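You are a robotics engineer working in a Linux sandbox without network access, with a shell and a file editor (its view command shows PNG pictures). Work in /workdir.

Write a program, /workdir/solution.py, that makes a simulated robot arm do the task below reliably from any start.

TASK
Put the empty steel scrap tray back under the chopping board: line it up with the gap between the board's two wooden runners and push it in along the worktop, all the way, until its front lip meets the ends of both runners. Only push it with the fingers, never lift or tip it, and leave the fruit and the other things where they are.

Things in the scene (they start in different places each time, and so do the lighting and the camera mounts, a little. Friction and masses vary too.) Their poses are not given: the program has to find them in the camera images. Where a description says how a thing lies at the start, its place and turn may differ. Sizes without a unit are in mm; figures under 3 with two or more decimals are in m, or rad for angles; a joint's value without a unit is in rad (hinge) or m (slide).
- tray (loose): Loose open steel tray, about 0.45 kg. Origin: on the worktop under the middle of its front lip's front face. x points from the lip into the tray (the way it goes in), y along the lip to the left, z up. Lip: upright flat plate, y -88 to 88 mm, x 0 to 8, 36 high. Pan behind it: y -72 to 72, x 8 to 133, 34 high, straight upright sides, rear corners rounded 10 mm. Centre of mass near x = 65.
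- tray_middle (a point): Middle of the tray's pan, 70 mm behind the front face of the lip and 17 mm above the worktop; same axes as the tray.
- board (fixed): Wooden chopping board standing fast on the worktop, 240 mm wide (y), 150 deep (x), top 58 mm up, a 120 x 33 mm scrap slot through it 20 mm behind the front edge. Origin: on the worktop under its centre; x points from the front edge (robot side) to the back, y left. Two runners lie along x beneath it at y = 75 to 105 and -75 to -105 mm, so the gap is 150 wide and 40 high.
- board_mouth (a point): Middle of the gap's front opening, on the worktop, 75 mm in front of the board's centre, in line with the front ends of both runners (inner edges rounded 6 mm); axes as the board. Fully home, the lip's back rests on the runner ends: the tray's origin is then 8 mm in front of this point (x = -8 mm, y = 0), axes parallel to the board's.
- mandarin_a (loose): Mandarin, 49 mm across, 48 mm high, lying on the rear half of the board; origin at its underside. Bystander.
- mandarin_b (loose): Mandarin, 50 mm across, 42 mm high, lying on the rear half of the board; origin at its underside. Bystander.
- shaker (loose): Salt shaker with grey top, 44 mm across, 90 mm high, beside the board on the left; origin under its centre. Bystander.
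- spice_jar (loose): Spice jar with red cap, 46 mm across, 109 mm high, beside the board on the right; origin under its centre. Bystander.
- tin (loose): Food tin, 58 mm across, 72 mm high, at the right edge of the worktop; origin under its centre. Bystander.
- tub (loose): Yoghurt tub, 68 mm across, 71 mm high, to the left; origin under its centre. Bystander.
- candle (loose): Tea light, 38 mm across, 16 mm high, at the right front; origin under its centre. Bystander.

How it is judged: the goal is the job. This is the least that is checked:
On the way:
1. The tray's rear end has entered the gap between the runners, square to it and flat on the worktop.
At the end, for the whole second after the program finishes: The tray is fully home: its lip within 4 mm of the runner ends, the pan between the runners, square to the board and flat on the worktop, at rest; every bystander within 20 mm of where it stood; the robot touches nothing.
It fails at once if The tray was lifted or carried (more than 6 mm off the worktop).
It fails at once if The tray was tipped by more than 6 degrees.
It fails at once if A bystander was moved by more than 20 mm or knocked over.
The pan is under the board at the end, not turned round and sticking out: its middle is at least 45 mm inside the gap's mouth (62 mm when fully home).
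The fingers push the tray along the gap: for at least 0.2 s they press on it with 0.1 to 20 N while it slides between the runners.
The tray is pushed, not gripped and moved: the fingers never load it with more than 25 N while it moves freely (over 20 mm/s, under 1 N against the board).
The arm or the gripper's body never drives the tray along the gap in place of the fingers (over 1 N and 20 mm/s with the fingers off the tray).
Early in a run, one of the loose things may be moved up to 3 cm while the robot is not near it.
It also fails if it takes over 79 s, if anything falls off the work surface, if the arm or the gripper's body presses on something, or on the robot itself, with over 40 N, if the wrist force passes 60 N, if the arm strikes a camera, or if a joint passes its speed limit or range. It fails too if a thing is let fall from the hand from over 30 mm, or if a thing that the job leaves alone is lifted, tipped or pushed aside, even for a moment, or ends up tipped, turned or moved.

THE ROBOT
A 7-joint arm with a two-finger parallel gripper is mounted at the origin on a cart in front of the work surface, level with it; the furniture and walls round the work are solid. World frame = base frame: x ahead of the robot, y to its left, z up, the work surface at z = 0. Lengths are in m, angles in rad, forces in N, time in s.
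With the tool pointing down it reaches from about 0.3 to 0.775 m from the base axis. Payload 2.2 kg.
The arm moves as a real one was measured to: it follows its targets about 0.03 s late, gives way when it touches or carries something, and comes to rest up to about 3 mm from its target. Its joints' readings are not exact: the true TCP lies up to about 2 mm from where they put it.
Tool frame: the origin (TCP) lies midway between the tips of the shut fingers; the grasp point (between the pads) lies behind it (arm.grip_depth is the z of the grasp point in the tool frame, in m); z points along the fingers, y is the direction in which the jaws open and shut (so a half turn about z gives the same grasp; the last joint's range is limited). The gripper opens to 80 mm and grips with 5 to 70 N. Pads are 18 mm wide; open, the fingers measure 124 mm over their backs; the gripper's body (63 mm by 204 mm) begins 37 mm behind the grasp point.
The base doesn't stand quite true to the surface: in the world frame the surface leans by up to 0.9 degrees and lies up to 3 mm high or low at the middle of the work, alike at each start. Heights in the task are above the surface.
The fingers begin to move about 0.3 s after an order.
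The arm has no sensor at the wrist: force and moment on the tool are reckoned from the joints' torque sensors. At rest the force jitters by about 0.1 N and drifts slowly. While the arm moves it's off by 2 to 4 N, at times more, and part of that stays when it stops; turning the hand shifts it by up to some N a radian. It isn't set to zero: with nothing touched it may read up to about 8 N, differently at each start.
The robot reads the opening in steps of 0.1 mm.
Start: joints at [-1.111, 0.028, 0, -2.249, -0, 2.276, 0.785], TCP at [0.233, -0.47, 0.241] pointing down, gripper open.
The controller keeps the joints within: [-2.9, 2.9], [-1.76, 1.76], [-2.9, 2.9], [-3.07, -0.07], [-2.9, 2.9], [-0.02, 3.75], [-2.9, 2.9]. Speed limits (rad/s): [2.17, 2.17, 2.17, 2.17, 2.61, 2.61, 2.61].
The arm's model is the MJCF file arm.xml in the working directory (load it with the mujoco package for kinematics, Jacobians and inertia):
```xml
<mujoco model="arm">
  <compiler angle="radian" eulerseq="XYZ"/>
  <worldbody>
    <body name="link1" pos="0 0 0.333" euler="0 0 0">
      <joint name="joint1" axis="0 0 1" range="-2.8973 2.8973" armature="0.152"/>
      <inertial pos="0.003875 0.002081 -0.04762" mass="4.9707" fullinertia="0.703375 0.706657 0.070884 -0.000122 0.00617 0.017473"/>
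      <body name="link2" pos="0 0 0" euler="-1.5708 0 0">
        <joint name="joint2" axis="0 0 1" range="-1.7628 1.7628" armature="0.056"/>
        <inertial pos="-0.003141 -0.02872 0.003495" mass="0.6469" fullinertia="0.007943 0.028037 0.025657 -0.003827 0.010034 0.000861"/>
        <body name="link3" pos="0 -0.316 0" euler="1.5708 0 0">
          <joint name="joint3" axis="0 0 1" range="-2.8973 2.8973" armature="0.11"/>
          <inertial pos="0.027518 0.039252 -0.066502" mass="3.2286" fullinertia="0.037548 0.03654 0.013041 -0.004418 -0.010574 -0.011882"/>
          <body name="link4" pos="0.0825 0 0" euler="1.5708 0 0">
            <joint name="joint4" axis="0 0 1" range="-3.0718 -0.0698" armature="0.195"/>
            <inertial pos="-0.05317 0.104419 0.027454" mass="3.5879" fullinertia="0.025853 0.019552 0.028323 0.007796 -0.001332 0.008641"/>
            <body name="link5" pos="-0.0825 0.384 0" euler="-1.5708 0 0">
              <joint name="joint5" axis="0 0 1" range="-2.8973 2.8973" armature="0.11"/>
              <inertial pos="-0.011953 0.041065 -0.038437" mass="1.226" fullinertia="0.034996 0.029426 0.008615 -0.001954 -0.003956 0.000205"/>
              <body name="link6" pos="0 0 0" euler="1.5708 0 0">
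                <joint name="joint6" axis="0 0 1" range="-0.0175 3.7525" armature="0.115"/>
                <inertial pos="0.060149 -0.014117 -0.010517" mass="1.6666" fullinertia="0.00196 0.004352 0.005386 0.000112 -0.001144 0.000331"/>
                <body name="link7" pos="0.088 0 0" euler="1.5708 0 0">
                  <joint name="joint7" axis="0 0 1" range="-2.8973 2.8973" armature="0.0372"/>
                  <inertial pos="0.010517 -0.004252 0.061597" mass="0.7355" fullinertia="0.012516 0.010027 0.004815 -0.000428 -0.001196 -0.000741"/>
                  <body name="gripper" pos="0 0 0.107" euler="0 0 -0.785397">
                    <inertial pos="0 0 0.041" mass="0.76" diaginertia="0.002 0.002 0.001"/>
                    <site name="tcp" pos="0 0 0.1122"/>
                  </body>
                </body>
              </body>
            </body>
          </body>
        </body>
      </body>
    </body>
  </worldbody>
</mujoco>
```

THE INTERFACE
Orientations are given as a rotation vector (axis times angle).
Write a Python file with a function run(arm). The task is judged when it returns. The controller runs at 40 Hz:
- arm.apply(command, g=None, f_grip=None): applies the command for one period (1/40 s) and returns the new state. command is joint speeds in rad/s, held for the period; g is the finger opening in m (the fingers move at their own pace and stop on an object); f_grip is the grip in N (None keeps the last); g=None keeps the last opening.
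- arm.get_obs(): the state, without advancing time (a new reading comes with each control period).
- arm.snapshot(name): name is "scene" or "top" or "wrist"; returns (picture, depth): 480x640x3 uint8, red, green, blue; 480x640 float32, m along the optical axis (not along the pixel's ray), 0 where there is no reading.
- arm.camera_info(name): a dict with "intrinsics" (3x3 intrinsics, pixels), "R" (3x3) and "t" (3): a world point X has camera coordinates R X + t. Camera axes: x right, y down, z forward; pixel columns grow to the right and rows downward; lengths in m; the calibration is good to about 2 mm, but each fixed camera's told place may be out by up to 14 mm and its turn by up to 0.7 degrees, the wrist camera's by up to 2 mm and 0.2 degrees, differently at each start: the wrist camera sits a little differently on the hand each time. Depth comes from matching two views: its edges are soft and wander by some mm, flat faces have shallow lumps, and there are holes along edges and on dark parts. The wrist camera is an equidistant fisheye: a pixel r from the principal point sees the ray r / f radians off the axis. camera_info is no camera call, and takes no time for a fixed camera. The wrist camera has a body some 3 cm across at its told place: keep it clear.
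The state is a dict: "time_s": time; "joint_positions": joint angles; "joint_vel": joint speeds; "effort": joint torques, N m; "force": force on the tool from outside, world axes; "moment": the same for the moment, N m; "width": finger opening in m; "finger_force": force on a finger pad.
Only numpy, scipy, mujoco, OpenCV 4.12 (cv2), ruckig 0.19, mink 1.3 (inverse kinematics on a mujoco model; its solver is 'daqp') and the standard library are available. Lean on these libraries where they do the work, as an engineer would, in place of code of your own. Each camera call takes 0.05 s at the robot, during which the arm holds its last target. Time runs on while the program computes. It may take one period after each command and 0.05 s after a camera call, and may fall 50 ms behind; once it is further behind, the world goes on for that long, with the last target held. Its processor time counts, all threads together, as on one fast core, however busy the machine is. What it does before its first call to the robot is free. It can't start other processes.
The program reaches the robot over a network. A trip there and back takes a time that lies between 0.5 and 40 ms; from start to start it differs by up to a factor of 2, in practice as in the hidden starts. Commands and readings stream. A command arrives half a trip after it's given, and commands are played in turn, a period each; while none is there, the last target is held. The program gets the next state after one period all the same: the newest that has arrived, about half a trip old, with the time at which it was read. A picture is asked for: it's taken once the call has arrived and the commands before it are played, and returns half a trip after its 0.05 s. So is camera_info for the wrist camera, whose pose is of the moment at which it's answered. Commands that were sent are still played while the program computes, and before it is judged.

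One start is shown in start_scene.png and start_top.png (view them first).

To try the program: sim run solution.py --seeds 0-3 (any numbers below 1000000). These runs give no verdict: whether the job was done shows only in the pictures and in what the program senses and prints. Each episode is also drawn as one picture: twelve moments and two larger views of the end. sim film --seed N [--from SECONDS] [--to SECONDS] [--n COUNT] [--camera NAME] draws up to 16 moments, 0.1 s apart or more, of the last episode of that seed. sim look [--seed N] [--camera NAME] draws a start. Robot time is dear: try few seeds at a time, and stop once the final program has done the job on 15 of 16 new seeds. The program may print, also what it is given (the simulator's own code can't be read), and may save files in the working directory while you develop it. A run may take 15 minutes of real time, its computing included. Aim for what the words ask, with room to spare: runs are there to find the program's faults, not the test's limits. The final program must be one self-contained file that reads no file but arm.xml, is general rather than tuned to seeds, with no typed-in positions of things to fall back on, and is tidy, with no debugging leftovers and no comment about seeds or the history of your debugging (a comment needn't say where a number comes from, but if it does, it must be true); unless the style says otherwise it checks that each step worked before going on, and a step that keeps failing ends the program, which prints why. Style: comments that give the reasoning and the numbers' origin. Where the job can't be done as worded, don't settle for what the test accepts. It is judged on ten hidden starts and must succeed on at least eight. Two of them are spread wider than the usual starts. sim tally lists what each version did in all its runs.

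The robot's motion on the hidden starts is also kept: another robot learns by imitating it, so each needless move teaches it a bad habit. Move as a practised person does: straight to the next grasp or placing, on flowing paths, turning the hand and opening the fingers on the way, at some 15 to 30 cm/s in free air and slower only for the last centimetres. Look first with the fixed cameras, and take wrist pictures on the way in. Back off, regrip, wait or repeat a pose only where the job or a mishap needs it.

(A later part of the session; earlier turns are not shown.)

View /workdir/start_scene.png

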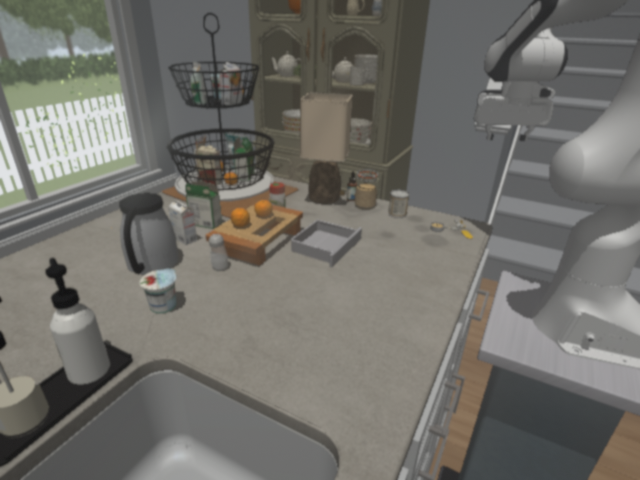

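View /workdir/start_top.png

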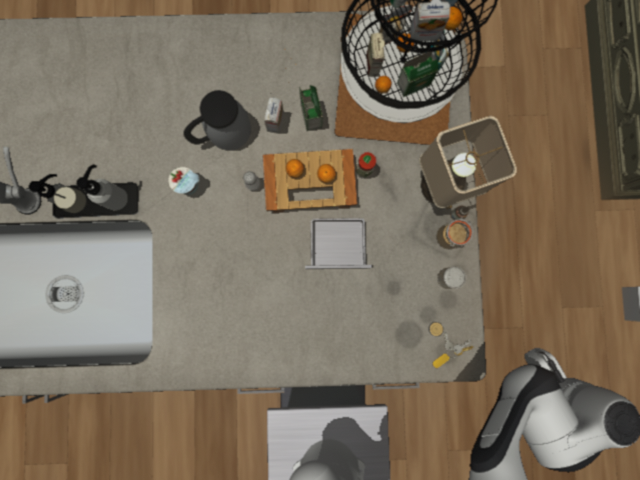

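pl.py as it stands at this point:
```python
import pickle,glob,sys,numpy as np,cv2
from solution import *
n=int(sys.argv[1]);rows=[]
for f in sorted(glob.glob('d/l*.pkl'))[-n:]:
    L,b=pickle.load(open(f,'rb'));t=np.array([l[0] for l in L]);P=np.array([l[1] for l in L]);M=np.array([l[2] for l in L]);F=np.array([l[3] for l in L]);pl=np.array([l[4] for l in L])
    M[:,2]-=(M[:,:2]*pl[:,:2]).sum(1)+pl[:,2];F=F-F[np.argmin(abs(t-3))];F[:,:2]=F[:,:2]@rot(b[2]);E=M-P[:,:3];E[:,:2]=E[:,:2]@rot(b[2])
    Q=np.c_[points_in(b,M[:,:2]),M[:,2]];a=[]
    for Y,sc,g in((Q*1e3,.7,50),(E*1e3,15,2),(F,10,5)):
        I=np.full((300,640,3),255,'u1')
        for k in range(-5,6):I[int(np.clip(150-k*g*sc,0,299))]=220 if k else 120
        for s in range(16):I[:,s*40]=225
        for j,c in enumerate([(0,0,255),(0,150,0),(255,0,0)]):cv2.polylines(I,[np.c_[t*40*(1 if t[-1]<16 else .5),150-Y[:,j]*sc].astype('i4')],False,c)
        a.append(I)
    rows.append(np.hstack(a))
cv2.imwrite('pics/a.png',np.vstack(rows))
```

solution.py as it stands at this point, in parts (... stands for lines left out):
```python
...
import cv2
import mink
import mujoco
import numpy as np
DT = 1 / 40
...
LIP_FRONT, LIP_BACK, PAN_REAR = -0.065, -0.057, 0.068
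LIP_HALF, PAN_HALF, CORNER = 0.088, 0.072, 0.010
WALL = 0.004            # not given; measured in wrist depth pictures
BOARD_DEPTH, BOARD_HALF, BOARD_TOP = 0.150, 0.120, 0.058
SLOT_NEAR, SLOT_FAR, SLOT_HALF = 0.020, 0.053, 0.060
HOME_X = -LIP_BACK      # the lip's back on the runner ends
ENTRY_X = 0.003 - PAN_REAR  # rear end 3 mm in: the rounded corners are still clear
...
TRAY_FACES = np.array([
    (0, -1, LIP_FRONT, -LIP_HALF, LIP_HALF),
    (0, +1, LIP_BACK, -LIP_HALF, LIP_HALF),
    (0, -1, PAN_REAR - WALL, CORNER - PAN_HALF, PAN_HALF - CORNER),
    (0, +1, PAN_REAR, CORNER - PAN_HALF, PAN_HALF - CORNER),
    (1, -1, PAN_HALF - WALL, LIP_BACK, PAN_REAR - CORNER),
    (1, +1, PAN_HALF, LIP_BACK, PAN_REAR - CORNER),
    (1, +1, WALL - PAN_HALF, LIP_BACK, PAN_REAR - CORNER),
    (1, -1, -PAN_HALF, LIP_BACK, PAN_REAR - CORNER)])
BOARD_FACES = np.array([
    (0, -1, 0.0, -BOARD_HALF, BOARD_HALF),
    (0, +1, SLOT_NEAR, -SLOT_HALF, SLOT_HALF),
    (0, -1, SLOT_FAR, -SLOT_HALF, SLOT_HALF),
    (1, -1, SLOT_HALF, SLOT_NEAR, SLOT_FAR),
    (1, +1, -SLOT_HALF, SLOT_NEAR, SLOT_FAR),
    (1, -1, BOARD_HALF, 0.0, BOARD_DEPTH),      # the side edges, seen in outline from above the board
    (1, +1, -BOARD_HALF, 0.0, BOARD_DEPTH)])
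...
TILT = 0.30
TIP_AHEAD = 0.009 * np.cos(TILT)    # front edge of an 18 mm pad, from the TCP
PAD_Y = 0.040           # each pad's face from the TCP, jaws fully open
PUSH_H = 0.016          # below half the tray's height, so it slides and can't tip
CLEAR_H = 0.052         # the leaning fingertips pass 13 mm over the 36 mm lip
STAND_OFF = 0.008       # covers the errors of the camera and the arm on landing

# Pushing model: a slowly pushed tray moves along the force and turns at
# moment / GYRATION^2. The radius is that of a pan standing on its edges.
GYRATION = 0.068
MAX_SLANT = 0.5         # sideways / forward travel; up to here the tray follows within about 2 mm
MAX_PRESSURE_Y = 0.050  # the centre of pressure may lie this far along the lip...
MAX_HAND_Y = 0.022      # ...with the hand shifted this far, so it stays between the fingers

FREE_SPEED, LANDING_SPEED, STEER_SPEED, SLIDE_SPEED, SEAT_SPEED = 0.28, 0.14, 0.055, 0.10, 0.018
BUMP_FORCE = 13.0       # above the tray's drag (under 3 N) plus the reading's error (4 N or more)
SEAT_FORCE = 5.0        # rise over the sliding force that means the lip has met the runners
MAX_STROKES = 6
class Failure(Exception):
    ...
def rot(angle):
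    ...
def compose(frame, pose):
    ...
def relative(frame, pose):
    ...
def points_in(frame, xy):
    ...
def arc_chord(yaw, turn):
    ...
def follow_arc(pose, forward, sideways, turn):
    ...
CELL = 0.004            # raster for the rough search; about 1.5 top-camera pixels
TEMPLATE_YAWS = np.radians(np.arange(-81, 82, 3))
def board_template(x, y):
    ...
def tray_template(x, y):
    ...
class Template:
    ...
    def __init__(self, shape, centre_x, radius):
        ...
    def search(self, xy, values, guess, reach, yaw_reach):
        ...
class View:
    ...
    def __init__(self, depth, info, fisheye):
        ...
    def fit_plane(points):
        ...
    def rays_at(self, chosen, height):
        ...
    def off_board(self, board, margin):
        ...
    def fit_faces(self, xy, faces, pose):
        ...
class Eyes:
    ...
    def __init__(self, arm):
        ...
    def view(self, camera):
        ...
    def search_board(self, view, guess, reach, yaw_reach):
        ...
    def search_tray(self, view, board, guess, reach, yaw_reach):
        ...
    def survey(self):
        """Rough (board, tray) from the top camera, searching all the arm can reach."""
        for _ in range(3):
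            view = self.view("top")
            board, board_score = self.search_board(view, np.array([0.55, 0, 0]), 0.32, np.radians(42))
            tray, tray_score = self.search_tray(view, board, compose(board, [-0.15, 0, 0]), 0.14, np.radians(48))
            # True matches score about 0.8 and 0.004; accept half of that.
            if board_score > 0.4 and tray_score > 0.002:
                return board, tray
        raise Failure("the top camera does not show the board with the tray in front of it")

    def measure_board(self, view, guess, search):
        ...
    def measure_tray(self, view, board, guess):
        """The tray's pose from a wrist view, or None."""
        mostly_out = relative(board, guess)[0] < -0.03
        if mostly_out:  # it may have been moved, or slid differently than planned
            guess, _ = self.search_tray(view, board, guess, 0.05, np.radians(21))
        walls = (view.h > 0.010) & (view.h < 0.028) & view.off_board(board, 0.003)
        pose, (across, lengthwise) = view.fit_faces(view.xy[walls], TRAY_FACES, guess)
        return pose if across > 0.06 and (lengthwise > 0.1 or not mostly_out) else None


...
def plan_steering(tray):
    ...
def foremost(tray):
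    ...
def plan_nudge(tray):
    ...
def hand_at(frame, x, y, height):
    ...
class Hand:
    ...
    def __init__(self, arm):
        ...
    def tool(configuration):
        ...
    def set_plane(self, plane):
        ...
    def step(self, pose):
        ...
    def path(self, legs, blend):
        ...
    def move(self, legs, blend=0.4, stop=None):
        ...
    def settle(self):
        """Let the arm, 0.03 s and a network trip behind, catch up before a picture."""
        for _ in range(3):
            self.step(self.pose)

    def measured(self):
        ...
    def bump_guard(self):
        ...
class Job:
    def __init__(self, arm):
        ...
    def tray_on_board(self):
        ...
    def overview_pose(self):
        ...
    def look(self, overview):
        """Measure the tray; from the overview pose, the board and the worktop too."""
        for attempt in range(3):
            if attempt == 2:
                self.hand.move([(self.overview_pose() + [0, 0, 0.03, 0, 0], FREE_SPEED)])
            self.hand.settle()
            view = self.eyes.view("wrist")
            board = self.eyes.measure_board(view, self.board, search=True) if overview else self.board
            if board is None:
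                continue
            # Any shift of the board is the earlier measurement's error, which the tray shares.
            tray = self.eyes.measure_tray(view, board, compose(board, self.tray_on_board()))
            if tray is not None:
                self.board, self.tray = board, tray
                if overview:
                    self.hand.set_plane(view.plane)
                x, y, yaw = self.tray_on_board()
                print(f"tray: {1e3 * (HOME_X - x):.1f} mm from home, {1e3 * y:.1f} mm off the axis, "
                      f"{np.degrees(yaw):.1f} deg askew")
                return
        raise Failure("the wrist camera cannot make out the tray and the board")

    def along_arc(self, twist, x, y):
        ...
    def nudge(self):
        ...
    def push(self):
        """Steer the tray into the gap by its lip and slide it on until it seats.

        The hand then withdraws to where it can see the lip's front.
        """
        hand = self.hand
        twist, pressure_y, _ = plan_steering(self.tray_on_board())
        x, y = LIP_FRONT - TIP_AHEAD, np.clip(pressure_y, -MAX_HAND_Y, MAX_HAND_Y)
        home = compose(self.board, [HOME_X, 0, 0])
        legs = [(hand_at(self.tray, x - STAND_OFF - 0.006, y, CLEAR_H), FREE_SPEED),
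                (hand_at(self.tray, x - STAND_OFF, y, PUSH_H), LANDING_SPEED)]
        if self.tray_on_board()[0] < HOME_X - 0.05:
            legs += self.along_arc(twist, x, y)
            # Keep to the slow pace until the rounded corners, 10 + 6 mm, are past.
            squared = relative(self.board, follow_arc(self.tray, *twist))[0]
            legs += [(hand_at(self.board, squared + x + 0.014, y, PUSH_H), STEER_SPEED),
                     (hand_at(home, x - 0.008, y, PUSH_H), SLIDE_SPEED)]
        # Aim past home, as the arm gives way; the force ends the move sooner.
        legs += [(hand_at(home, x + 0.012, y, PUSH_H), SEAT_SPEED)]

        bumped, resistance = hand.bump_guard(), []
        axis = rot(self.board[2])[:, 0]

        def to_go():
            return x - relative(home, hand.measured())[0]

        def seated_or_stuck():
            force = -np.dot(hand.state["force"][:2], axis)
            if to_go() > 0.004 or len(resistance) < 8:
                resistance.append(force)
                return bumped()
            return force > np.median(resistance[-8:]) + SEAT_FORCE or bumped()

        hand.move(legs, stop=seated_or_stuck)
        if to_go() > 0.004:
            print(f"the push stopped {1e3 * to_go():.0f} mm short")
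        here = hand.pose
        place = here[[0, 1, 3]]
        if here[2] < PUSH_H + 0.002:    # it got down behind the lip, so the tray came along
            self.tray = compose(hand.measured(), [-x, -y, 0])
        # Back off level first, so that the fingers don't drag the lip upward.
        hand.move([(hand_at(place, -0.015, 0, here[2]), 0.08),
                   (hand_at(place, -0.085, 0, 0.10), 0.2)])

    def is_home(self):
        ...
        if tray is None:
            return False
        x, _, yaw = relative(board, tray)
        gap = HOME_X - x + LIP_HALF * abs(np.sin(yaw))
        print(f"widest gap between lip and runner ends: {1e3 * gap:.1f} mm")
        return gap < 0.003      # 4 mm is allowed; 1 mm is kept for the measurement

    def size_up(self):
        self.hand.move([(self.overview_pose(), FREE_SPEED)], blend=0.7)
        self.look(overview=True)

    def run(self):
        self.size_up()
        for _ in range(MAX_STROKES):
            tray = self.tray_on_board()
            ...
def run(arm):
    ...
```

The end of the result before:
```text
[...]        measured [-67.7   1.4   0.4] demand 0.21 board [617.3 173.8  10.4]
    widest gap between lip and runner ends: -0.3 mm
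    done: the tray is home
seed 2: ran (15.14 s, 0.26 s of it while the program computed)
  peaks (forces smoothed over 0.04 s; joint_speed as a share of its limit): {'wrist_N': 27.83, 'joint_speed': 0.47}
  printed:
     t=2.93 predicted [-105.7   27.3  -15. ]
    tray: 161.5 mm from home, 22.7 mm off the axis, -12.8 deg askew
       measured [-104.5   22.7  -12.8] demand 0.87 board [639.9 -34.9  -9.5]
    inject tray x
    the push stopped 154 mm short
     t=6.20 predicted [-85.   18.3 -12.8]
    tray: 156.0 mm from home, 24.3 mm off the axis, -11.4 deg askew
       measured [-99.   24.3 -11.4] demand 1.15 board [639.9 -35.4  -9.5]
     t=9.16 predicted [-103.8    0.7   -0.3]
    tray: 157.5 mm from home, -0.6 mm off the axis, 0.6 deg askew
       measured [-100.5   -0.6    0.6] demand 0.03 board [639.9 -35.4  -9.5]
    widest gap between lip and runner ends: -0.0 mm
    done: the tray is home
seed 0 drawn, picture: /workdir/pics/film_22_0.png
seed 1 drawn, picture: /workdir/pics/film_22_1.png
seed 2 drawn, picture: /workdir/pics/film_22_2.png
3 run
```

```bash
cd /workdir; python - <<'E'
s=open('solution.py').read()
a=s.index("        mostly_out = relative");b=s.index("        return pose if across > 0.06")
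s=s[:a]+'''        walls = view.xy[(view.h > 0.010) & (view.h < 0.028) & view.off_board(board, 0.003)]
        mostly_out = relative(board, guess)[0] < -0.03
        if mostly_out:  # it may have been moved, or slid differently than planned
            guess, _ = self.search_tray(view, board, guess, 0.05, np.radians(21))
        else:           # the runners hold it on the axis, and the lip is the densest row of points
            x, y = points_in(board, walls).T
            counts, edges = np.histogram(x[abs(y) < PAN_HALF], np.arange(-0.12, 0, 0.002))
            guess = compose(board, [edges[counts.argmax()] + 0.001 - LIP_FRONT, 0, 0])
        pose, (across, lengthwise) = view.fit_faces(walls, TRAY_FACES, guess)
'''+s[b:]
open('solution.py','w').write(s)
E
cat solution.py tail.py > dev.py; sim run dev.py --seeds 100-107 | grep -v -e '^    tray:' -e printed; python pl.py 8
```

View /workdir/pics/a.png

```text
seed 100: ran (12.82 s, 0.27 s of it while the program computed)
  peaks (forces smoothed over 0.04 s; joint_speed as a share of its limit): {'wrist_N': 6.19, 'joint_speed': 0.59}
     t=3.61 predicted [-98.4  32.5  12. ]
       measured [-97.   30.2  11.7] demand 2.32 board [625.6 184.6 -10.5]
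     t=6.99 predicted [-93.8   0.5   0.5]
       measured [-93.8   1.   -0.1] demand 0.07 board [625.6 184.6 -10.5]
    widest gap between lip and runner ends: 0.0 mm
    done: the tray is home
seed 101: ran (12.82 s, 0.23 s of it while the program computed)
  peaks (forces smoothed over 0.04 s; joint_speed as a share of its limit): {'wrist_N': 8.18, 'joint_speed': 0.38}
     t=2.92 predicted [-110.   56.    0.]
       measured [-108.6   63.5   -3.7] demand 2.72 board [686.5 -66.9   2. ]
     t=6.61 predicted [-110.5   -0.4    0.3]
       measured [-110.1   -1.7    0.3] demand 0.07 board [686.5 -66.9   2. ]
    widest gap between lip and runner ends: -0.3 mm
    done: the tray is home
seed 102: ran (9.52 s, 0.09 s of it while the program computed)
  peaks (forces smoothed over 0.04 s; joint_speed as a share of its limit): {'wrist_N': 8.46, 'joint_speed': 0.42}
     t=3.22 predicted [-101.    -6.9    0. ]
       measured [-100.9   -3.8    1.9] demand 0.18 board [658.8  67.1  -4.6]
    widest gap between lip and runner ends: -0.0 mm
    done: the tray is home
seed 103: ran (13.03 s, 0.1 s of it while the program computed)
  peaks (forces smoothed over 0.04 s; joint_speed as a share of its limit): {'wrist_N': 8.68, 'joint_speed': 0.51}
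     t=3.33 predicted [-114.4  -44.4   15. ]
       measured [-112.4  -45.    13.4] demand 1.49 board [597.5 175.   11. ]
     t=6.78 predicted [-117.5    0.6   -0.8]
       measured [-115.     0.2   -1.5] demand 0.06 board [597.5 175.   11. ]
    widest gap between lip and runner ends: -0.1 mm
    done: the tray is home
seed 104: ran (12.33 s)
  peaks (forces smoothed over 0.04 s; joint_speed as a share of its limit): {'wrist_N': 7.52, 'joint_speed': 0.54}
     t=3.10 predicted [-111.5   38.5   -3. ]
       measured [-106.9   37.3   -2.4] demand 1.71 board [631.6  61.4  -8.8]
     t=6.22 predicted [-107.7   -0.7   -0. ]
       measured [-107.3   -0.9   -0. ] demand 0.04 board [631.6  61.4  -8.8]
    widest gap between lip and runner ends: -0.2 mm
    done: the tray is home
seed 105: ran (12.58 s, 0.13 s of it while the program computed)
  peaks (forces smoothed over 0.04 s; joint_speed as a share of its limit): {'wrist_N': 7.9, 'joint_speed': 0.39}
     t=2.95 predicted [-106.  -44.    0.]
       measured [-106.2  -46.     1.3] demand 2.18 board [598.7  52.3   0.2]
     t=6.48 predicted [-111.4   -0.1    0.1]
       measured [-110.8   -1.9    0.3] demand 0.08 board [598.7  52.3   0.2]
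    widest gap between lip and runner ends: -0.2 mm
    done: the tray is home
seed 106: ran (12.82 s, 0.06 s of it while the program computed)
  peaks (forces smoothed over 0.04 s; joint_speed as a share of its limit): {'wrist_N': 7.0, 'joint_speed': 0.36}
     t=2.98 predicted [-97.4 -66.8  -9. ]
       measured [-100.7  -68.   -11.5] demand 4.96 board [684.2  85.3   4.3]
     t=6.96 predicted [-94.6  -0.4   1.1]
       measured [-96.5  -2.    2.3] demand 0.09 board [684.2  85.3   4.3]
    widest gap between lip and runner ends: -0.2 mm
    done: the tray is home
seed 107: ran (12.5 s, 0.17 s of it while the program computed)
  peaks (forces smoothed over 0.04 s; joint_speed as a share of its limit): {'wrist_N': 6.82, 'joint_speed': 0.41}
     t=2.88 predicted [-107.7  -56.7   15. ]
       measured [-106.9  -52.4   13.9] demand 1.96 board [674.2  26.8   5.5]
     t=6.42 predicted [-113.6   -1.     1. ]
       measured [-111.9   -0.8    0.6] demand 0.02 board [674.2  26.8   5.5]
    widest gap between lip and runner ends: -0.1 mm
    done: the tray is home
seed 100 drawn, picture: /workdir/pics/film_30_100.png
seed 101 drawn, picture: /workdir/pics/film_30_101.png
seed 102 drawn, picture: /workdir/pics/film_30_102.png
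seed 103 drawn, picture: /workdir/pics/film_30_103.png
seed 104 drawn, picture: /workdir/pics/film_30_104.png
seed 105 drawn, picture: /workdir/pics/film_30_105.png
seed 106 drawn, picture: /workdir/pics/film_30_106.png
seed 107 drawn, picture: /workdir/pics/film_30_107.png
8 run
```

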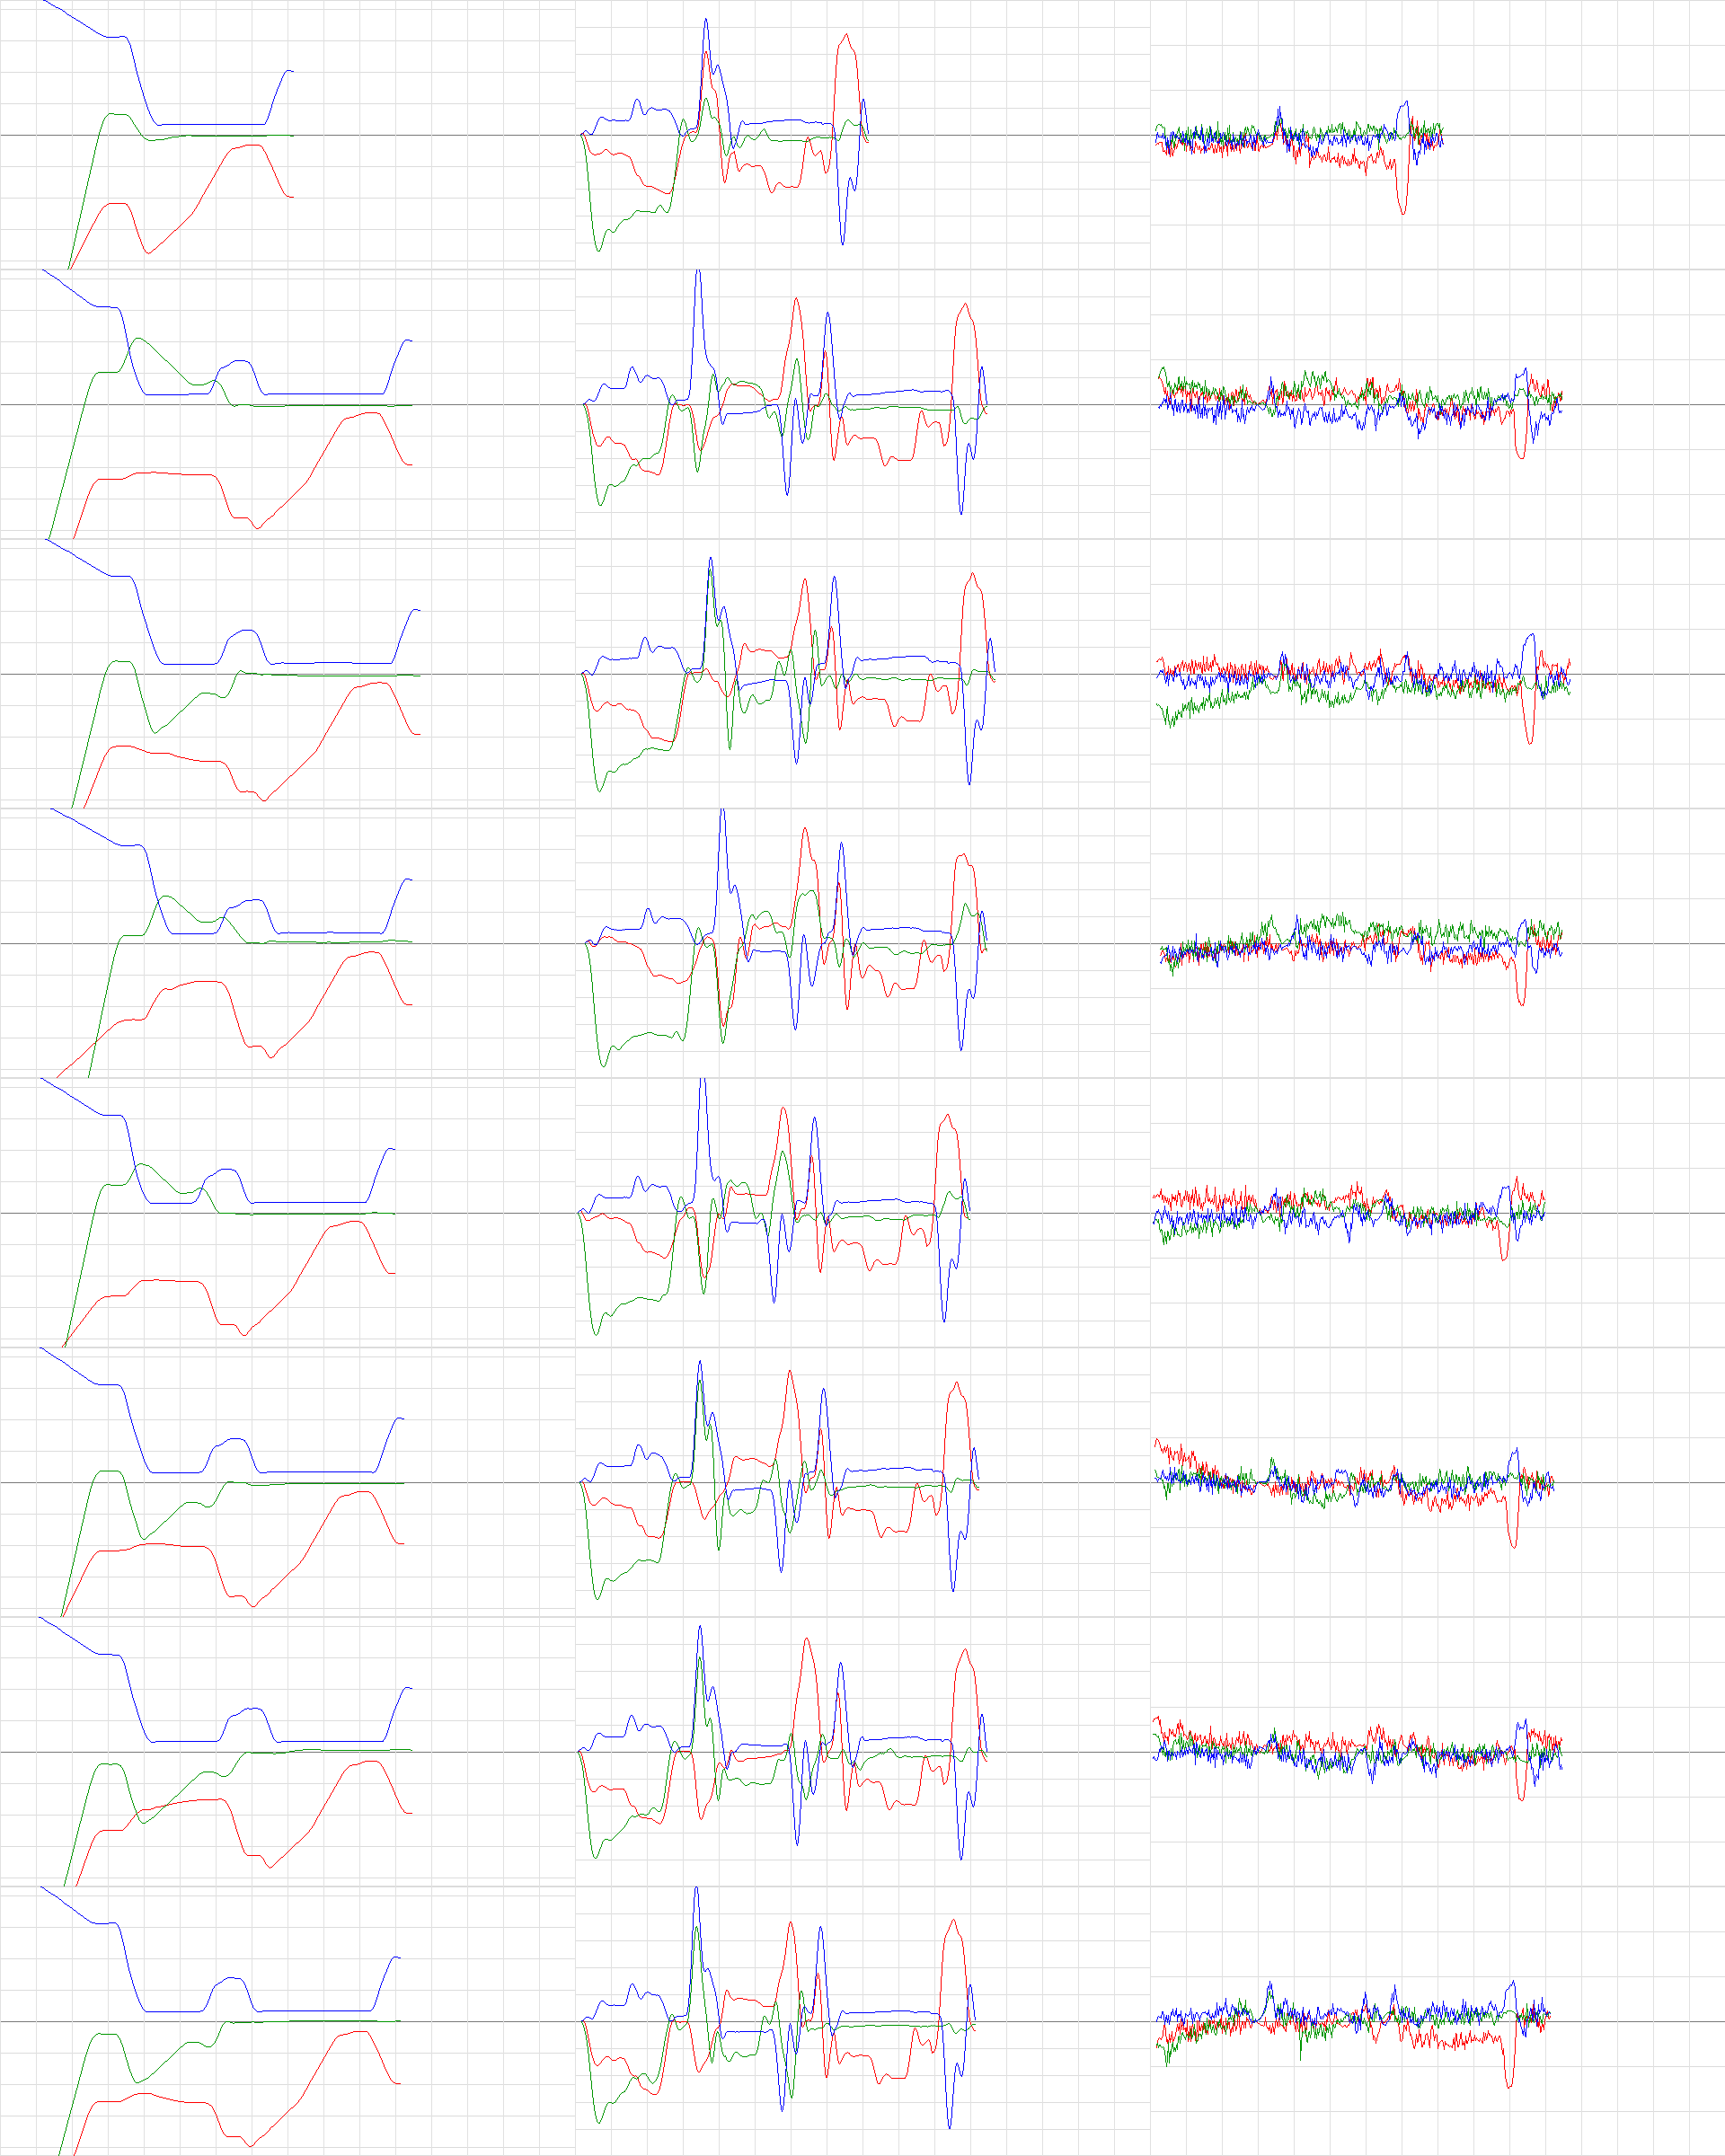

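```bash
cd /workdir; sim film --seed 100 --from 4 --to 12.5 --n 12 --camera top; sim film --seed 101 --from 4 --to 12.5 --n 12 --camera wrist; python - <<'E'
from solution import *
import pickle,glob
E=Eyes(None)
for f in sorted(glob.glob('d/g*.pkl')):
    (im,d),ci=pickle.load(open(f,'rb'))['top'];v=View(d,ci,False);b,s=E.search_board(v,np.array([.55,0,0]),.32,.74);print(s,E.search_tray(v,b,compose(b,[-.15,0,0]),.14,.84)[1])
E
```

```text
picture: /workdir/pics/part_0_100.png
picture: /workdir/pics/part_1_101.png
0.7112727165222168 0.004102649167180061
0.7683842182159424 0.004849201999604702
0.7825029492378235 0.004081475082784891
0.7450476884841919 0.004266141913831234
0.7421950697898865 0.0038284682668745518
0.7534446120262146 0.003998300991952419
```

View /workdir/pics/part_0_100.png

View /workdir/pics/part_1_101.png

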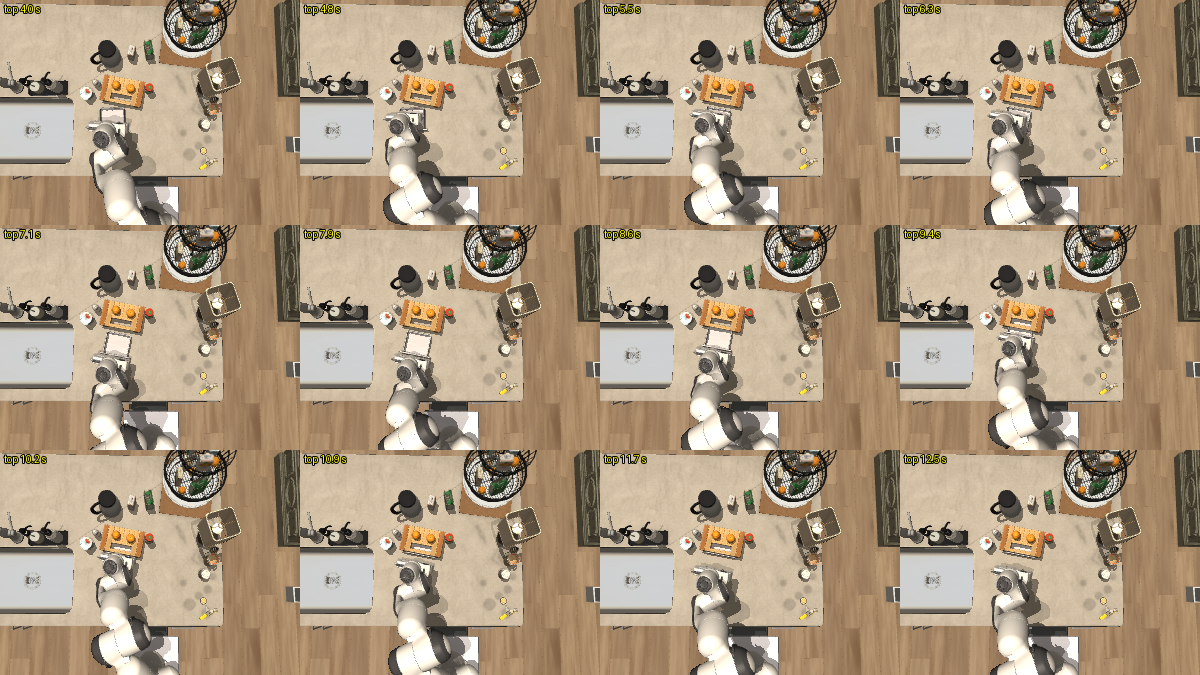

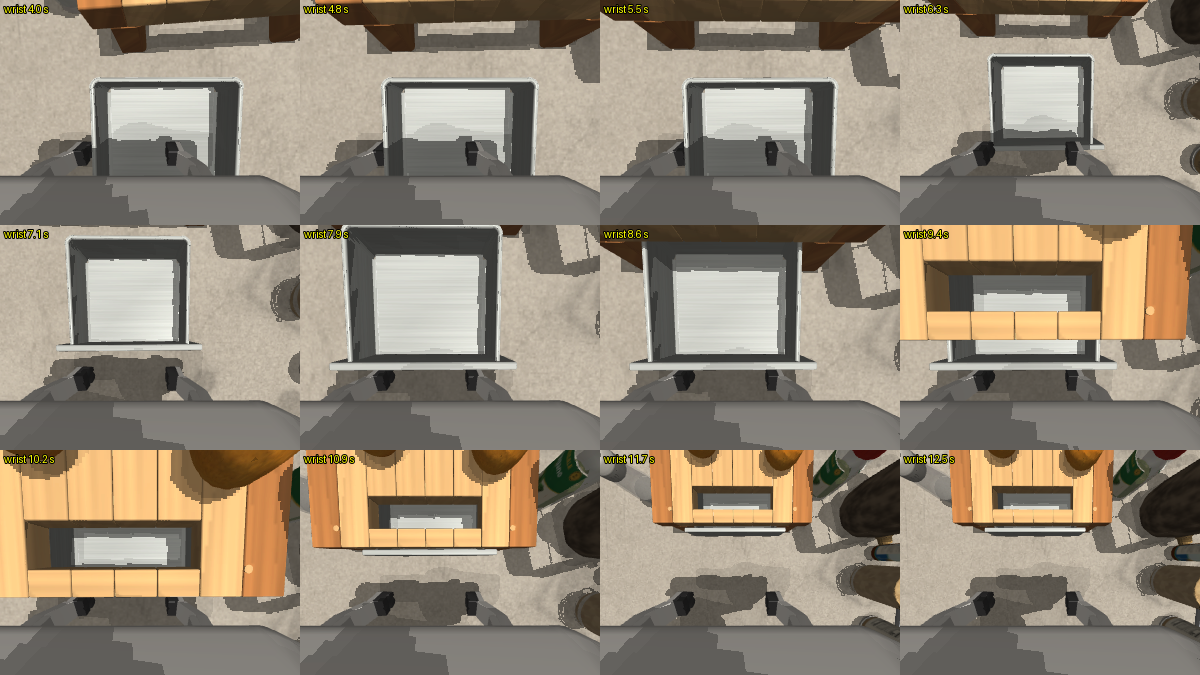

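```bash
cd /workdir; python - <<'E'
s=open('solution.py').read()
def R(a,b):
    global s
    assert a in s,a
    s=s.replace(a,b)
R("# moment / GYRATION^2. The radius is that of a pan standing on its edges.","# moment / GYRATION^2. For a pan standing on its corners that radius lies\n# between its half length and half width, 62 and 72 mm.")
R("about 0.8 and 0.004; accept half of that","about 0.75 and 0.004; accept about half of that")
R("""        for _ in range(3):
            view = self.view("top")
            board, board_score = self.search_board(view, np.array([0.55, 0, 0]), 0.32, np.radians(42))
""","""        workspace = np.array([0.55, 0, 0])      # the middle of the arm's 0.3 to 0.775 m reach
        for _ in range(3):
            view = self.view("top")
            board, board_score = self.search_board(view, workspace, 0.32, np.radians(42))
""")
R("""        for attempt in range(3):
            if attempt == 2:
""","""        for attempt in range(3):
            if attempt == 2:    # two pictures from here have failed: try a wider view
""")
R("""        if self.tray_on_board()[0] < HOME_X - 0.05:
""","""        if self.tray_on_board()[0] < HOME_X - 0.05:     # any nearer, it only needs seating
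""")
R("""        def seated_or_stuck():
""","""        def seated_or_stuck():
            # The reading's offset changes along the way, so the seat is judged
            # against the last 0.2 s of sliding before the final 4 mm.
""")
R("""    def size_up(self):
""","""    def size_up(self):
        \"\"\"Fly to the overview pose and measure everything afresh.\"\"\"
""")
open('solution.py','w').write(s)
E
cat solution.py | sed -n '395,520p'; OMP_NUM_THREADS=1 python kin.py; sim run solution.py --seeds 2000-2007 | grep -v printed
```

```text
    def path(self, legs, blend):
        """Poses, one a period, along legs of (pose, speed).

        Averaging over `blend` seconds rounds the corners and ramps the speed.
        """
        poses = np.array([self.pose] + [pose for pose, _ in legs])
        steps = np.diff(poses, axis=0)
        # A turn counts as the travel of a point 0.1 m out, the end of the gripper's body.
        lengths = np.maximum(np.linalg.norm(steps[:, :3], axis=1), 0.1 * abs(steps[:, 3]))
        times = np.r_[0, np.cumsum(lengths / [speed for _, speed in legs] + 1e-6)]
        window = np.hanning(round(blend / DT) + 2)[1:-1]
        clock = np.arange(2 - len(window), times[-1] / DT + len(window)) * DT
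        return np.array([np.convolve(np.interp(clock, times, column), window / window.sum(), "valid")
                         for column in poses.T]).T

    def move(self, legs, blend=0.4, stop=None):
        """Follow the legs; False if `stop`, asked every period, cut the move short."""
        for pose in self.path(legs, blend):
            self.step(pose)
            if stop is not None and stop():
                return False
        return True

    def settle(self):
        """Let the arm, 0.03 s and a network trip behind, catch up before a picture."""
        for _ in range(3):
            self.step(self.pose)

    def measured(self):
        """Planar pose of the TCP by the joint readings."""
        self.sensed.update(np.array(self.state["joint_positions"]))
        place, yaw = self.tool(self.sensed)
        return np.r_[place[:2], yaw]

    def bump_guard(self):
        """A stop condition: the force has left its present reading, which has no true zero."""
        zero = np.array(self.state["force"])
        return lambda: np.linalg.norm(self.state["force"] - zero) > BUMP_FORCE


# --------------------------------------------------------------------- the job

class Job:
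    def __init__(self, arm):
        self.eyes = Eyes(arm)       # first: its templates are drawn before the clock starts
        self.hand = Hand(arm)
        self.board, self.tray = self.eyes.survey()

    def tray_on_board(self):
        return relative(self.board, self.tray)

    def overview_pose(self):
        """Where the wrist camera sees both the tray and the board's slot.

        It faces midway between their headings; the camera sits 23 mm to the right.
        """
        _, y, yaw = self.tray_on_board()
        return hand_at(compose(self.board, [-0.12, y / 2, yaw / 2]), 0, 0.02, 0.155)

    def look(self, overview):
        """Measure the tray; from the overview pose, the board and the worktop too."""
        for attempt in range(3):
            if attempt == 2:    # two pictures from here have failed: try a wider view
                self.hand.move([(self.overview_pose() + [0, 0, 0.03, 0, 0], FREE_SPEED)])
            self.hand.settle()
            view = self.eyes.view("wrist")
            board = self.eyes.measure_board(view, self.board, search=True) if overview else self.board
            if board is None:
                continue
            # Any shift of the board is the earlier measurement's error, which the tray shares.
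            tray = self.eyes.measure_tray(view, board, compose(board, self.tray_on_board()))
            if tray is not None:
                self.board, self.tray = board, tray
                if overview:
                    self.hand.set_plane(view.plane)
                x, y, yaw = self.tray_on_board()
                print(f"tray: {1e3 * (HOME_X - x):.1f} mm from home, {1e3 * y:.1f} mm off the axis, "
                      f"{np.degrees(yaw):.1f} deg askew")
                return
        raise Failure("the wrist camera cannot make out the tray and the board")

    def along_arc(self, twist, x, y):
        """Legs for a hand that stays at (x, y) on the tray while it follows the twist."""
        return [(hand_at(follow_arc(self.tray, *(share * np.array(twist))), x, y, PUSH_H), STEER_SPEED)
                for share in np.linspace(0, 1, 9)]

    def nudge(self):
        """Push the tray across with one pad flat on the outside of a side wall.

        The other finger hangs free over the pan. The hand ends above the lip,
        ready to look and to push.
        """
        twist, contact_x = plan_nudge(self.tray_on_board())
        side = np.sign(twist[1])
        # The leaning pad's middle, 9 mm up the finger, lies behind its tip.
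        x, y = contact_x + 0.009 * np.sin(TILT), side * (PAD_Y - PAN_HALF)
        clear_y = y - side * STAND_OFF
        legs = [(hand_at(self.tray, x, clear_y, CLEAR_H), FREE_SPEED),
                (hand_at(self.tray, x, clear_y, PUSH_H), LANDING_SPEED)] + self.along_arc(twist, x, y)
        if self.hand.move(legs, stop=self.hand.bump_guard()):
            self.tray = follow_arc(self.tray, *twist)
        else:
            print("the nudge met something hard")
        # Leave the wall before rising, or the pad's friction could raise that side.
        here = self.hand.pose
        away = compose(here[[0, 1, 3]], [0, -side * 0.006, 0])
        self.hand.move([(hand_at(away, 0, 0, here[2]), STEER_SPEED),
                        (hand_at(away, -0.008, 0, max(here[2], CLEAR_H)), LANDING_SPEED),
                        (hand_at(self.tray, LIP_FRONT - 0.005, 0, 0.068), 0.2)])

    def push(self):
        """Steer the tray into the gap by its lip and slide it on until it seats.

        The hand then withdraws to where it can see the lip's front.
        """
        hand = self.hand
        twist, pressure_y, _ = plan_steering(self.tray_on_board())
        x, y = LIP_FRONT - TIP_AHEAD, np.clip(pressure_y, -MAX_HAND_Y, MAX_HAND_Y)
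        home = compose(self.board, [HOME_X, 0, 0])
        legs = [(hand_at(self.tray, x - STAND_OFF - 0.006, y, CLEAR_H), FREE_SPEED),
                (hand_at(self.tray, x - STAND_OFF, y, PUSH_H), LANDING_SPEED)]
        if self.tray_on_board()[0] < HOME_X - 0.05:     # any nearer, it only needs seating
            legs += self.along_arc(twist, x, y)
            # Keep to the slow pace until the rounded corners, 10 + 6 mm, are past.
            squared = relative(self.board, follow_arc(self.tray, *twist))[0]
            legs += [(hand_at(self.board, squared + x + 0.014, y, PUSH_H), STEER_SPEED),
[0.86 1.28 1.7 ] [ 0 63 57] [0.98 1.3  0.6  1.56 0.28 0.94 0.65]
[[0.   0.   0.32]
 [0.01 0.   0.85]
 [0.09 0.   1.46]]
seed 2000: ran (12.5 s, 0.12 s of it while the program computed)
  peaks (forces smoothed over 0.04 s; joint_speed as a share of its limit): {'wrist_N': 8.91, 'joint_speed': 0.33}
    tray: 158.7 mm from home, -41.4 mm off the axis, -2.3 deg askew
    tray: 158.4 mm from home, 1.3 mm off the axis, 0.3 deg askew
    widest gap between lip and runner ends: -0.2 mm
    done: the tray is home
seed 2001: ran (9.75 s, 0.22 s of it while the program computed)
  peaks (forces smoothed over 0.04 s; joint_speed as a share of its limit): {'wrist_N': 9.11, 'joint_speed': 0.49}
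    tray: 164.2 mm from home, -17.2 mm off the axis, 8.0 deg askew
    widest gap between lip and runner ends: 0.2 mm
    done: the tray is home
seed 2002: ran (12.69 s, 0.09 s of it while the program computed)
  peaks (forces smoothed over 0.04 s; joint_speed as a share of its limit): {'wrist_N': 9.83, 'joint_speed': 0.58}
    tray: 155.7 mm from home, -50.2 mm off the axis, -9.2 deg askew
    tray: 152.1 mm from home, -1.4 mm off the axis, 0.3 deg askew
    widest gap between lip and runner ends: -0.5 mm
    done: the tray is home
seed 2003: ran (12.51 s, 0.07 s of it while the program computed)
  peaks (forces smoothed over 0.04 s; joint_speed as a share of its limit): {'wrist_N': 9.37, 'joint_speed': 0.42}
    tray: 152.5 mm from home, -66.7 mm off the axis, -7.6 deg askew
    tray: 147.8 mm from home, -0.8 mm off the axis, 0.9 deg askew
    widest gap between lip and runner ends: -0.0 mm
    done: the tray is home
seed 2004: ran (12.51 s, 0.16 s of it while the program computed)
  peaks (forces smoothed over 0.04 s; joint_speed as a share of its limit): {'wrist_N': 8.09, 'joint_speed': 0.75}
    tray: 160.3 mm from home, -70.3 mm off the axis, 1.4 deg askew
    tray: 161.5 mm from home, 0.2 mm off the axis, 1.6 deg askew
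    widest gap between lip and runner ends: -0.3 mm
    done: the tray is home
seed 2005: ran (12.47 s, 0.08 s of it while the program computed)
  peaks (forces smoothed over 0.04 s; joint_speed as a share of its limit): {'wrist_N': 7.94, 'joint_speed': 0.52}
    tray: 153.3 mm from home, -58.1 mm off the axis, 13.2 deg askew
    tray: 157.5 mm from home, 0.6 mm off the axis, -2.1 deg askew
    widest gap between lip and runner ends: -0.3 mm
    done: the tray is home
seed 2006: ran (12.91 s, 0.16 s of it while the program computed)
  peaks (forces smoothed over 0.04 s; joint_speed as a share of its limit): {'wrist_N': 7.95, 'joint_speed': 0.43}
    tray: 165.7 mm from home, 71.5 mm off the axis, -2.7 deg askew
    tray: 168.6 mm from home, 2.5 mm off the axis, -2.7 deg askew
    widest gap between lip and runner ends: -0.4 mm
    done: the tray is home
seed 2007: ran (9.53 s, 0.16 s of it while the program computed)
  peaks (forces smoothed over 0.04 s; joint_speed as a share of its limit): {'wrist_N': 8.5, 'joint_speed': 0.36}
    tray: 166.8 mm from home, 4.2 mm off the axis, -11.2 deg askew
    widest gap between lip and runner ends: -0.1 mm
    done: the tray is home
seed 2000 drawn, picture: /workdir/pics/film_38_2000.png
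seed 2001 drawn, picture: /workdir/pics/film_38_2001.png
seed 2002 drawn, picture: /workdir/pics/film_38_2002.png
seed 2003 drawn, picture: /workdir/pics/film_38_2003.png
seed 2004 drawn, picture: /workdir/pics/film_38_2004.png
seed 2005 drawn, picture: /workdir/pics/film_38_2005.png
seed 2006 drawn, picture: /workdir/pics/film_38_2006.png
seed 2007 drawn, picture: /workdir/pics/film_38_2007.png
8 run
```

```bash
cd /workdir; sim run solution.py --seeds 2008-2015 | grep -v printed; sim tally | tail -12; python - <<'E'
import cv2,glob,numpy as np
T=[]
for s in range(2000,2016):
    im=cv2.imread(sorted(glob.glob(f'pics/film_*_{s}.png'))[-1]);T.append(cv2.resize(im[675:],(800,300))[:,:])
T=[np.hstack([t[:150,50:350],t[40:190,450:750]]) for t in T]
cv2.imwrite('pics/a.png',np.vstack([np.hstack(T[i:i+2]) for i in range(0,16,2)]))
E
```

View /workdir/pics/a.png

```text
seed 2008: ran (13.06 s, 0.17 s of it while the program computed)
  peaks (forces smoothed over 0.04 s; joint_speed as a share of its limit): {'wrist_N': 11.21, 'joint_speed': 0.57}
    tray: 154.8 mm from home, 40.0 mm off the axis, 13.8 deg askew
    tray: 153.4 mm from home, 0.5 mm off the axis, -0.5 deg askew
    widest gap between lip and runner ends: -0.2 mm
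    done: the tray is home
seed 2009: ran (12.67 s, 0.15 s of it while the program computed)
  peaks (forces smoothed over 0.04 s; joint_speed as a share of its limit): {'wrist_N': 7.75, 'joint_speed': 0.33}
    tray: 166.4 mm from home, -59.4 mm off the axis, -5.8 deg askew
    tray: 157.4 mm from home, 1.2 mm off the axis, -0.3 deg askew
    widest gap between lip and runner ends: 0.3 mm
    done: the tray is home
seed 2010: ran (12.32 s, 0.12 s of it while the program computed)
  peaks (forces smoothed over 0.04 s; joint_speed as a share of its limit): {'wrist_N': 7.91, 'joint_speed': 0.55}
    tray: 154.6 mm from home, 37.7 mm off the axis, 12.4 deg askew
    tray: 147.3 mm from home, 0.3 mm off the axis, -0.8 deg askew
    widest gap between lip and runner ends: -0.1 mm
    done: the tray is home
seed 2011: ran (9.7 s, 0.17 s of it while the program computed)
  peaks (forces smoothed over 0.04 s; joint_speed as a share of its limit): {'wrist_N': 8.05, 'joint_speed': 0.38}
    tray: 160.0 mm from home, -4.7 mm off the axis, 11.5 deg askew
    widest gap between lip and runner ends: -0.2 mm
    done: the tray is home
seed 2012: ran (12.02 s)
  peaks (forces smoothed over 0.04 s; joint_speed as a share of its limit): {'wrist_N': 9.46, 'joint_speed': 0.54}
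    tray: 154.7 mm from home, 45.0 mm off the axis, -1.9 deg askew
    tray: 153.9 mm from home, -1.9 mm off the axis, 0.7 deg askew
    widest gap between lip and runner ends: -0.2 mm
    done: the tray is home
seed 2013: ran (12.07 s, 0.22 s of it while the program computed)
  peaks (forces smoothed over 0.04 s; joint_speed as a share of its limit): {'wrist_N': 10.2, 'joint_speed': 0.45}
    tray: 156.7 mm from home, 23.6 mm off the axis, 13.3 deg askew
    tray: 151.6 mm from home, 1.2 mm off the axis, -1.6 deg askew
    widest gap between lip and runner ends: -0.4 mm
    done: the tray is home
seed 2014: ran (13.76 s, 0.15 s of it while the program computed)
  peaks (forces smoothed over 0.04 s; joint_speed as a share of its limit): {'wrist_N': 5.97, 'joint_speed': 0.44}
    tray: 156.4 mm from home, 88.9 mm off the axis, 7.6 deg askew
    tray: 159.8 mm from home, 0.6 mm off the axis, -1.4 deg askew
    widest gap between lip and runner ends: -0.3 mm
    done: the tray is home
seed 2015: ran (12.63 s, 0.16 s of it while the program computed)
  peaks (forces smoothed over 0.04 s; joint_speed as a share of its limit): {'wrist_N': 9.77, 'joint_speed': 0.82}
    tray: 170.1 mm from home, -48.4 mm off the axis, 10.6 deg askew
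    tray: 172.8 mm from home, 0.7 mm off the axis, 1.2 deg askew
    widest gap between lip and runner ends: 0.1 mm
    done: the tray is home
seed 2008 drawn, picture: /workdir/pics/film_46_2008.png
seed 2009 drawn, picture: /workdir/pics/film_46_2009.png
seed 2010 drawn, picture: /workdir/pics/film_46_2010.png
seed 2011 drawn, picture: /workdir/pics/film_46_2011.png
seed 2012 drawn, picture: /workdir/pics/film_46_2012.png
seed 2013 drawn, picture: /workdir/pics/film_46_2013.png
seed 2014 drawn, picture: /workdir/pics/film_46_2014.png
seed 2015 drawn, picture: /workdir/pics/film_46_2015.png
8 run
version 1, grab.py: 6 runs, on seeds 0-5; peak wrist force 0 N, highest fall 0 mm, largest shift of a thing to be left alone 0 mm
version 2, e1.py: 4 runs, on seeds 0-3; peak wrist force 2 N, highest fall 0 mm, largest shift of a thing to be left alone 0 mm
version 3, dev.py: 4 runs, on seeds 0-3; peak wrist force 7 N, highest fall 0 mm, largest shift of a thing to be left alone 0 mm
version 4, probe.py: 5 runs, on seeds 1-5; peak wrist force 2 N, highest fall 0 mm, largest shift of a thing to be left alone 0 mm
version 5, jam.py: 3 runs, on seeds 0-2; peak wrist force 28 N, highest fall 0 mm, largest shift of a thing to be left alone 0 mm
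version 6, dev.py: 8 runs, on seeds 100-107; peak wrist force 9 N, highest fall 0 mm, largest shift of a thing to be left alone 0 mm
version 7, solution.py as it stands: 16 runs, on seeds 2000-2015; peak wrist force 11 N, highest fall 0 mm, largest shift of a thing to be left alone 0 mm
```

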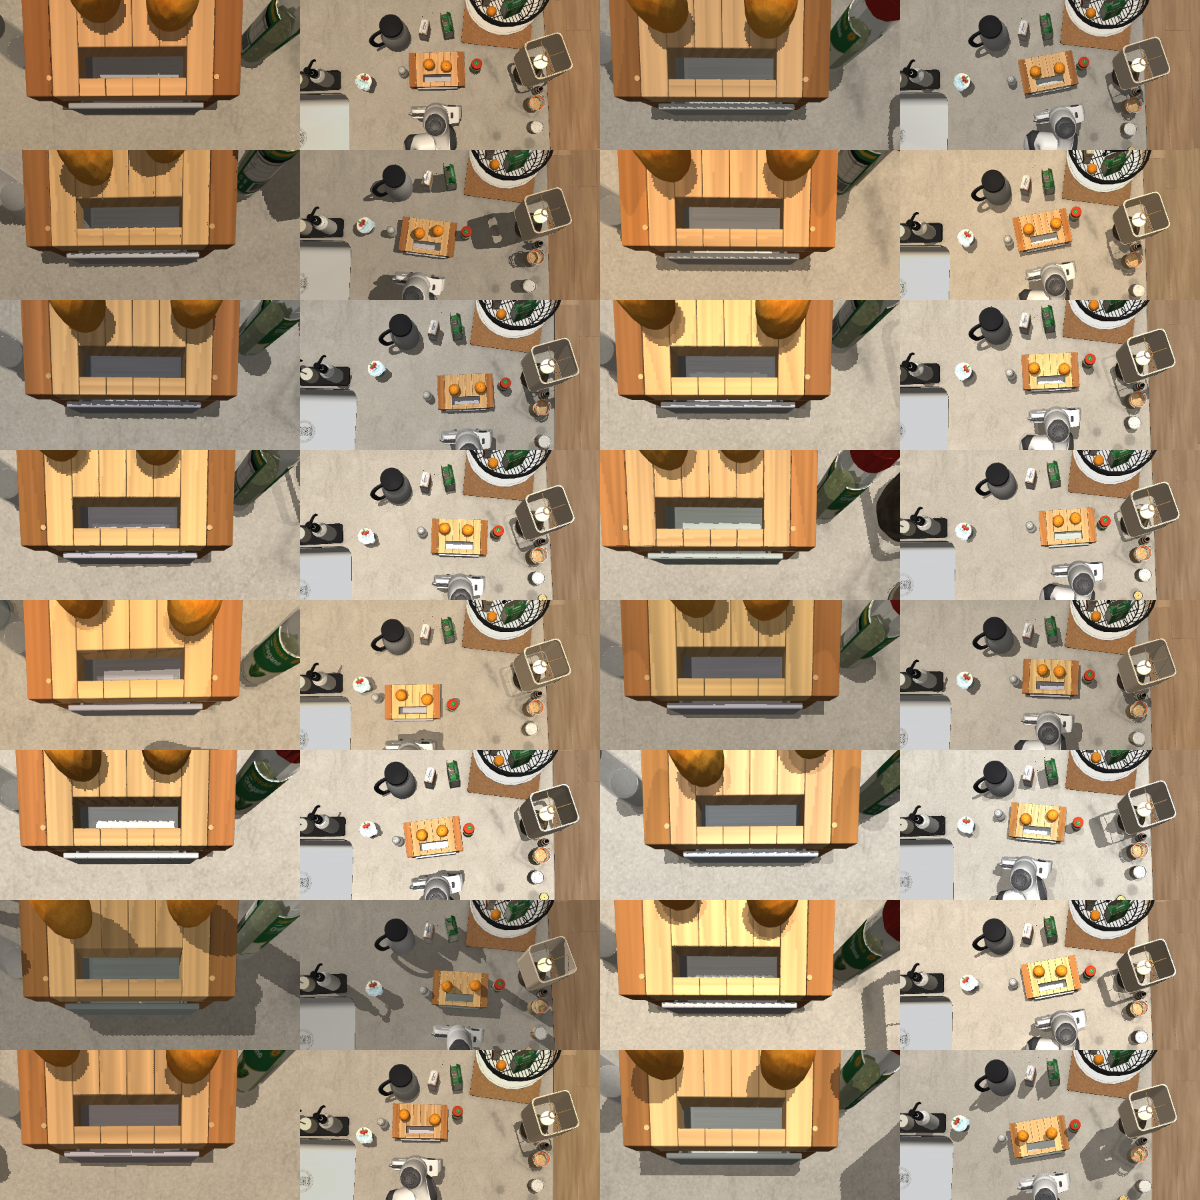

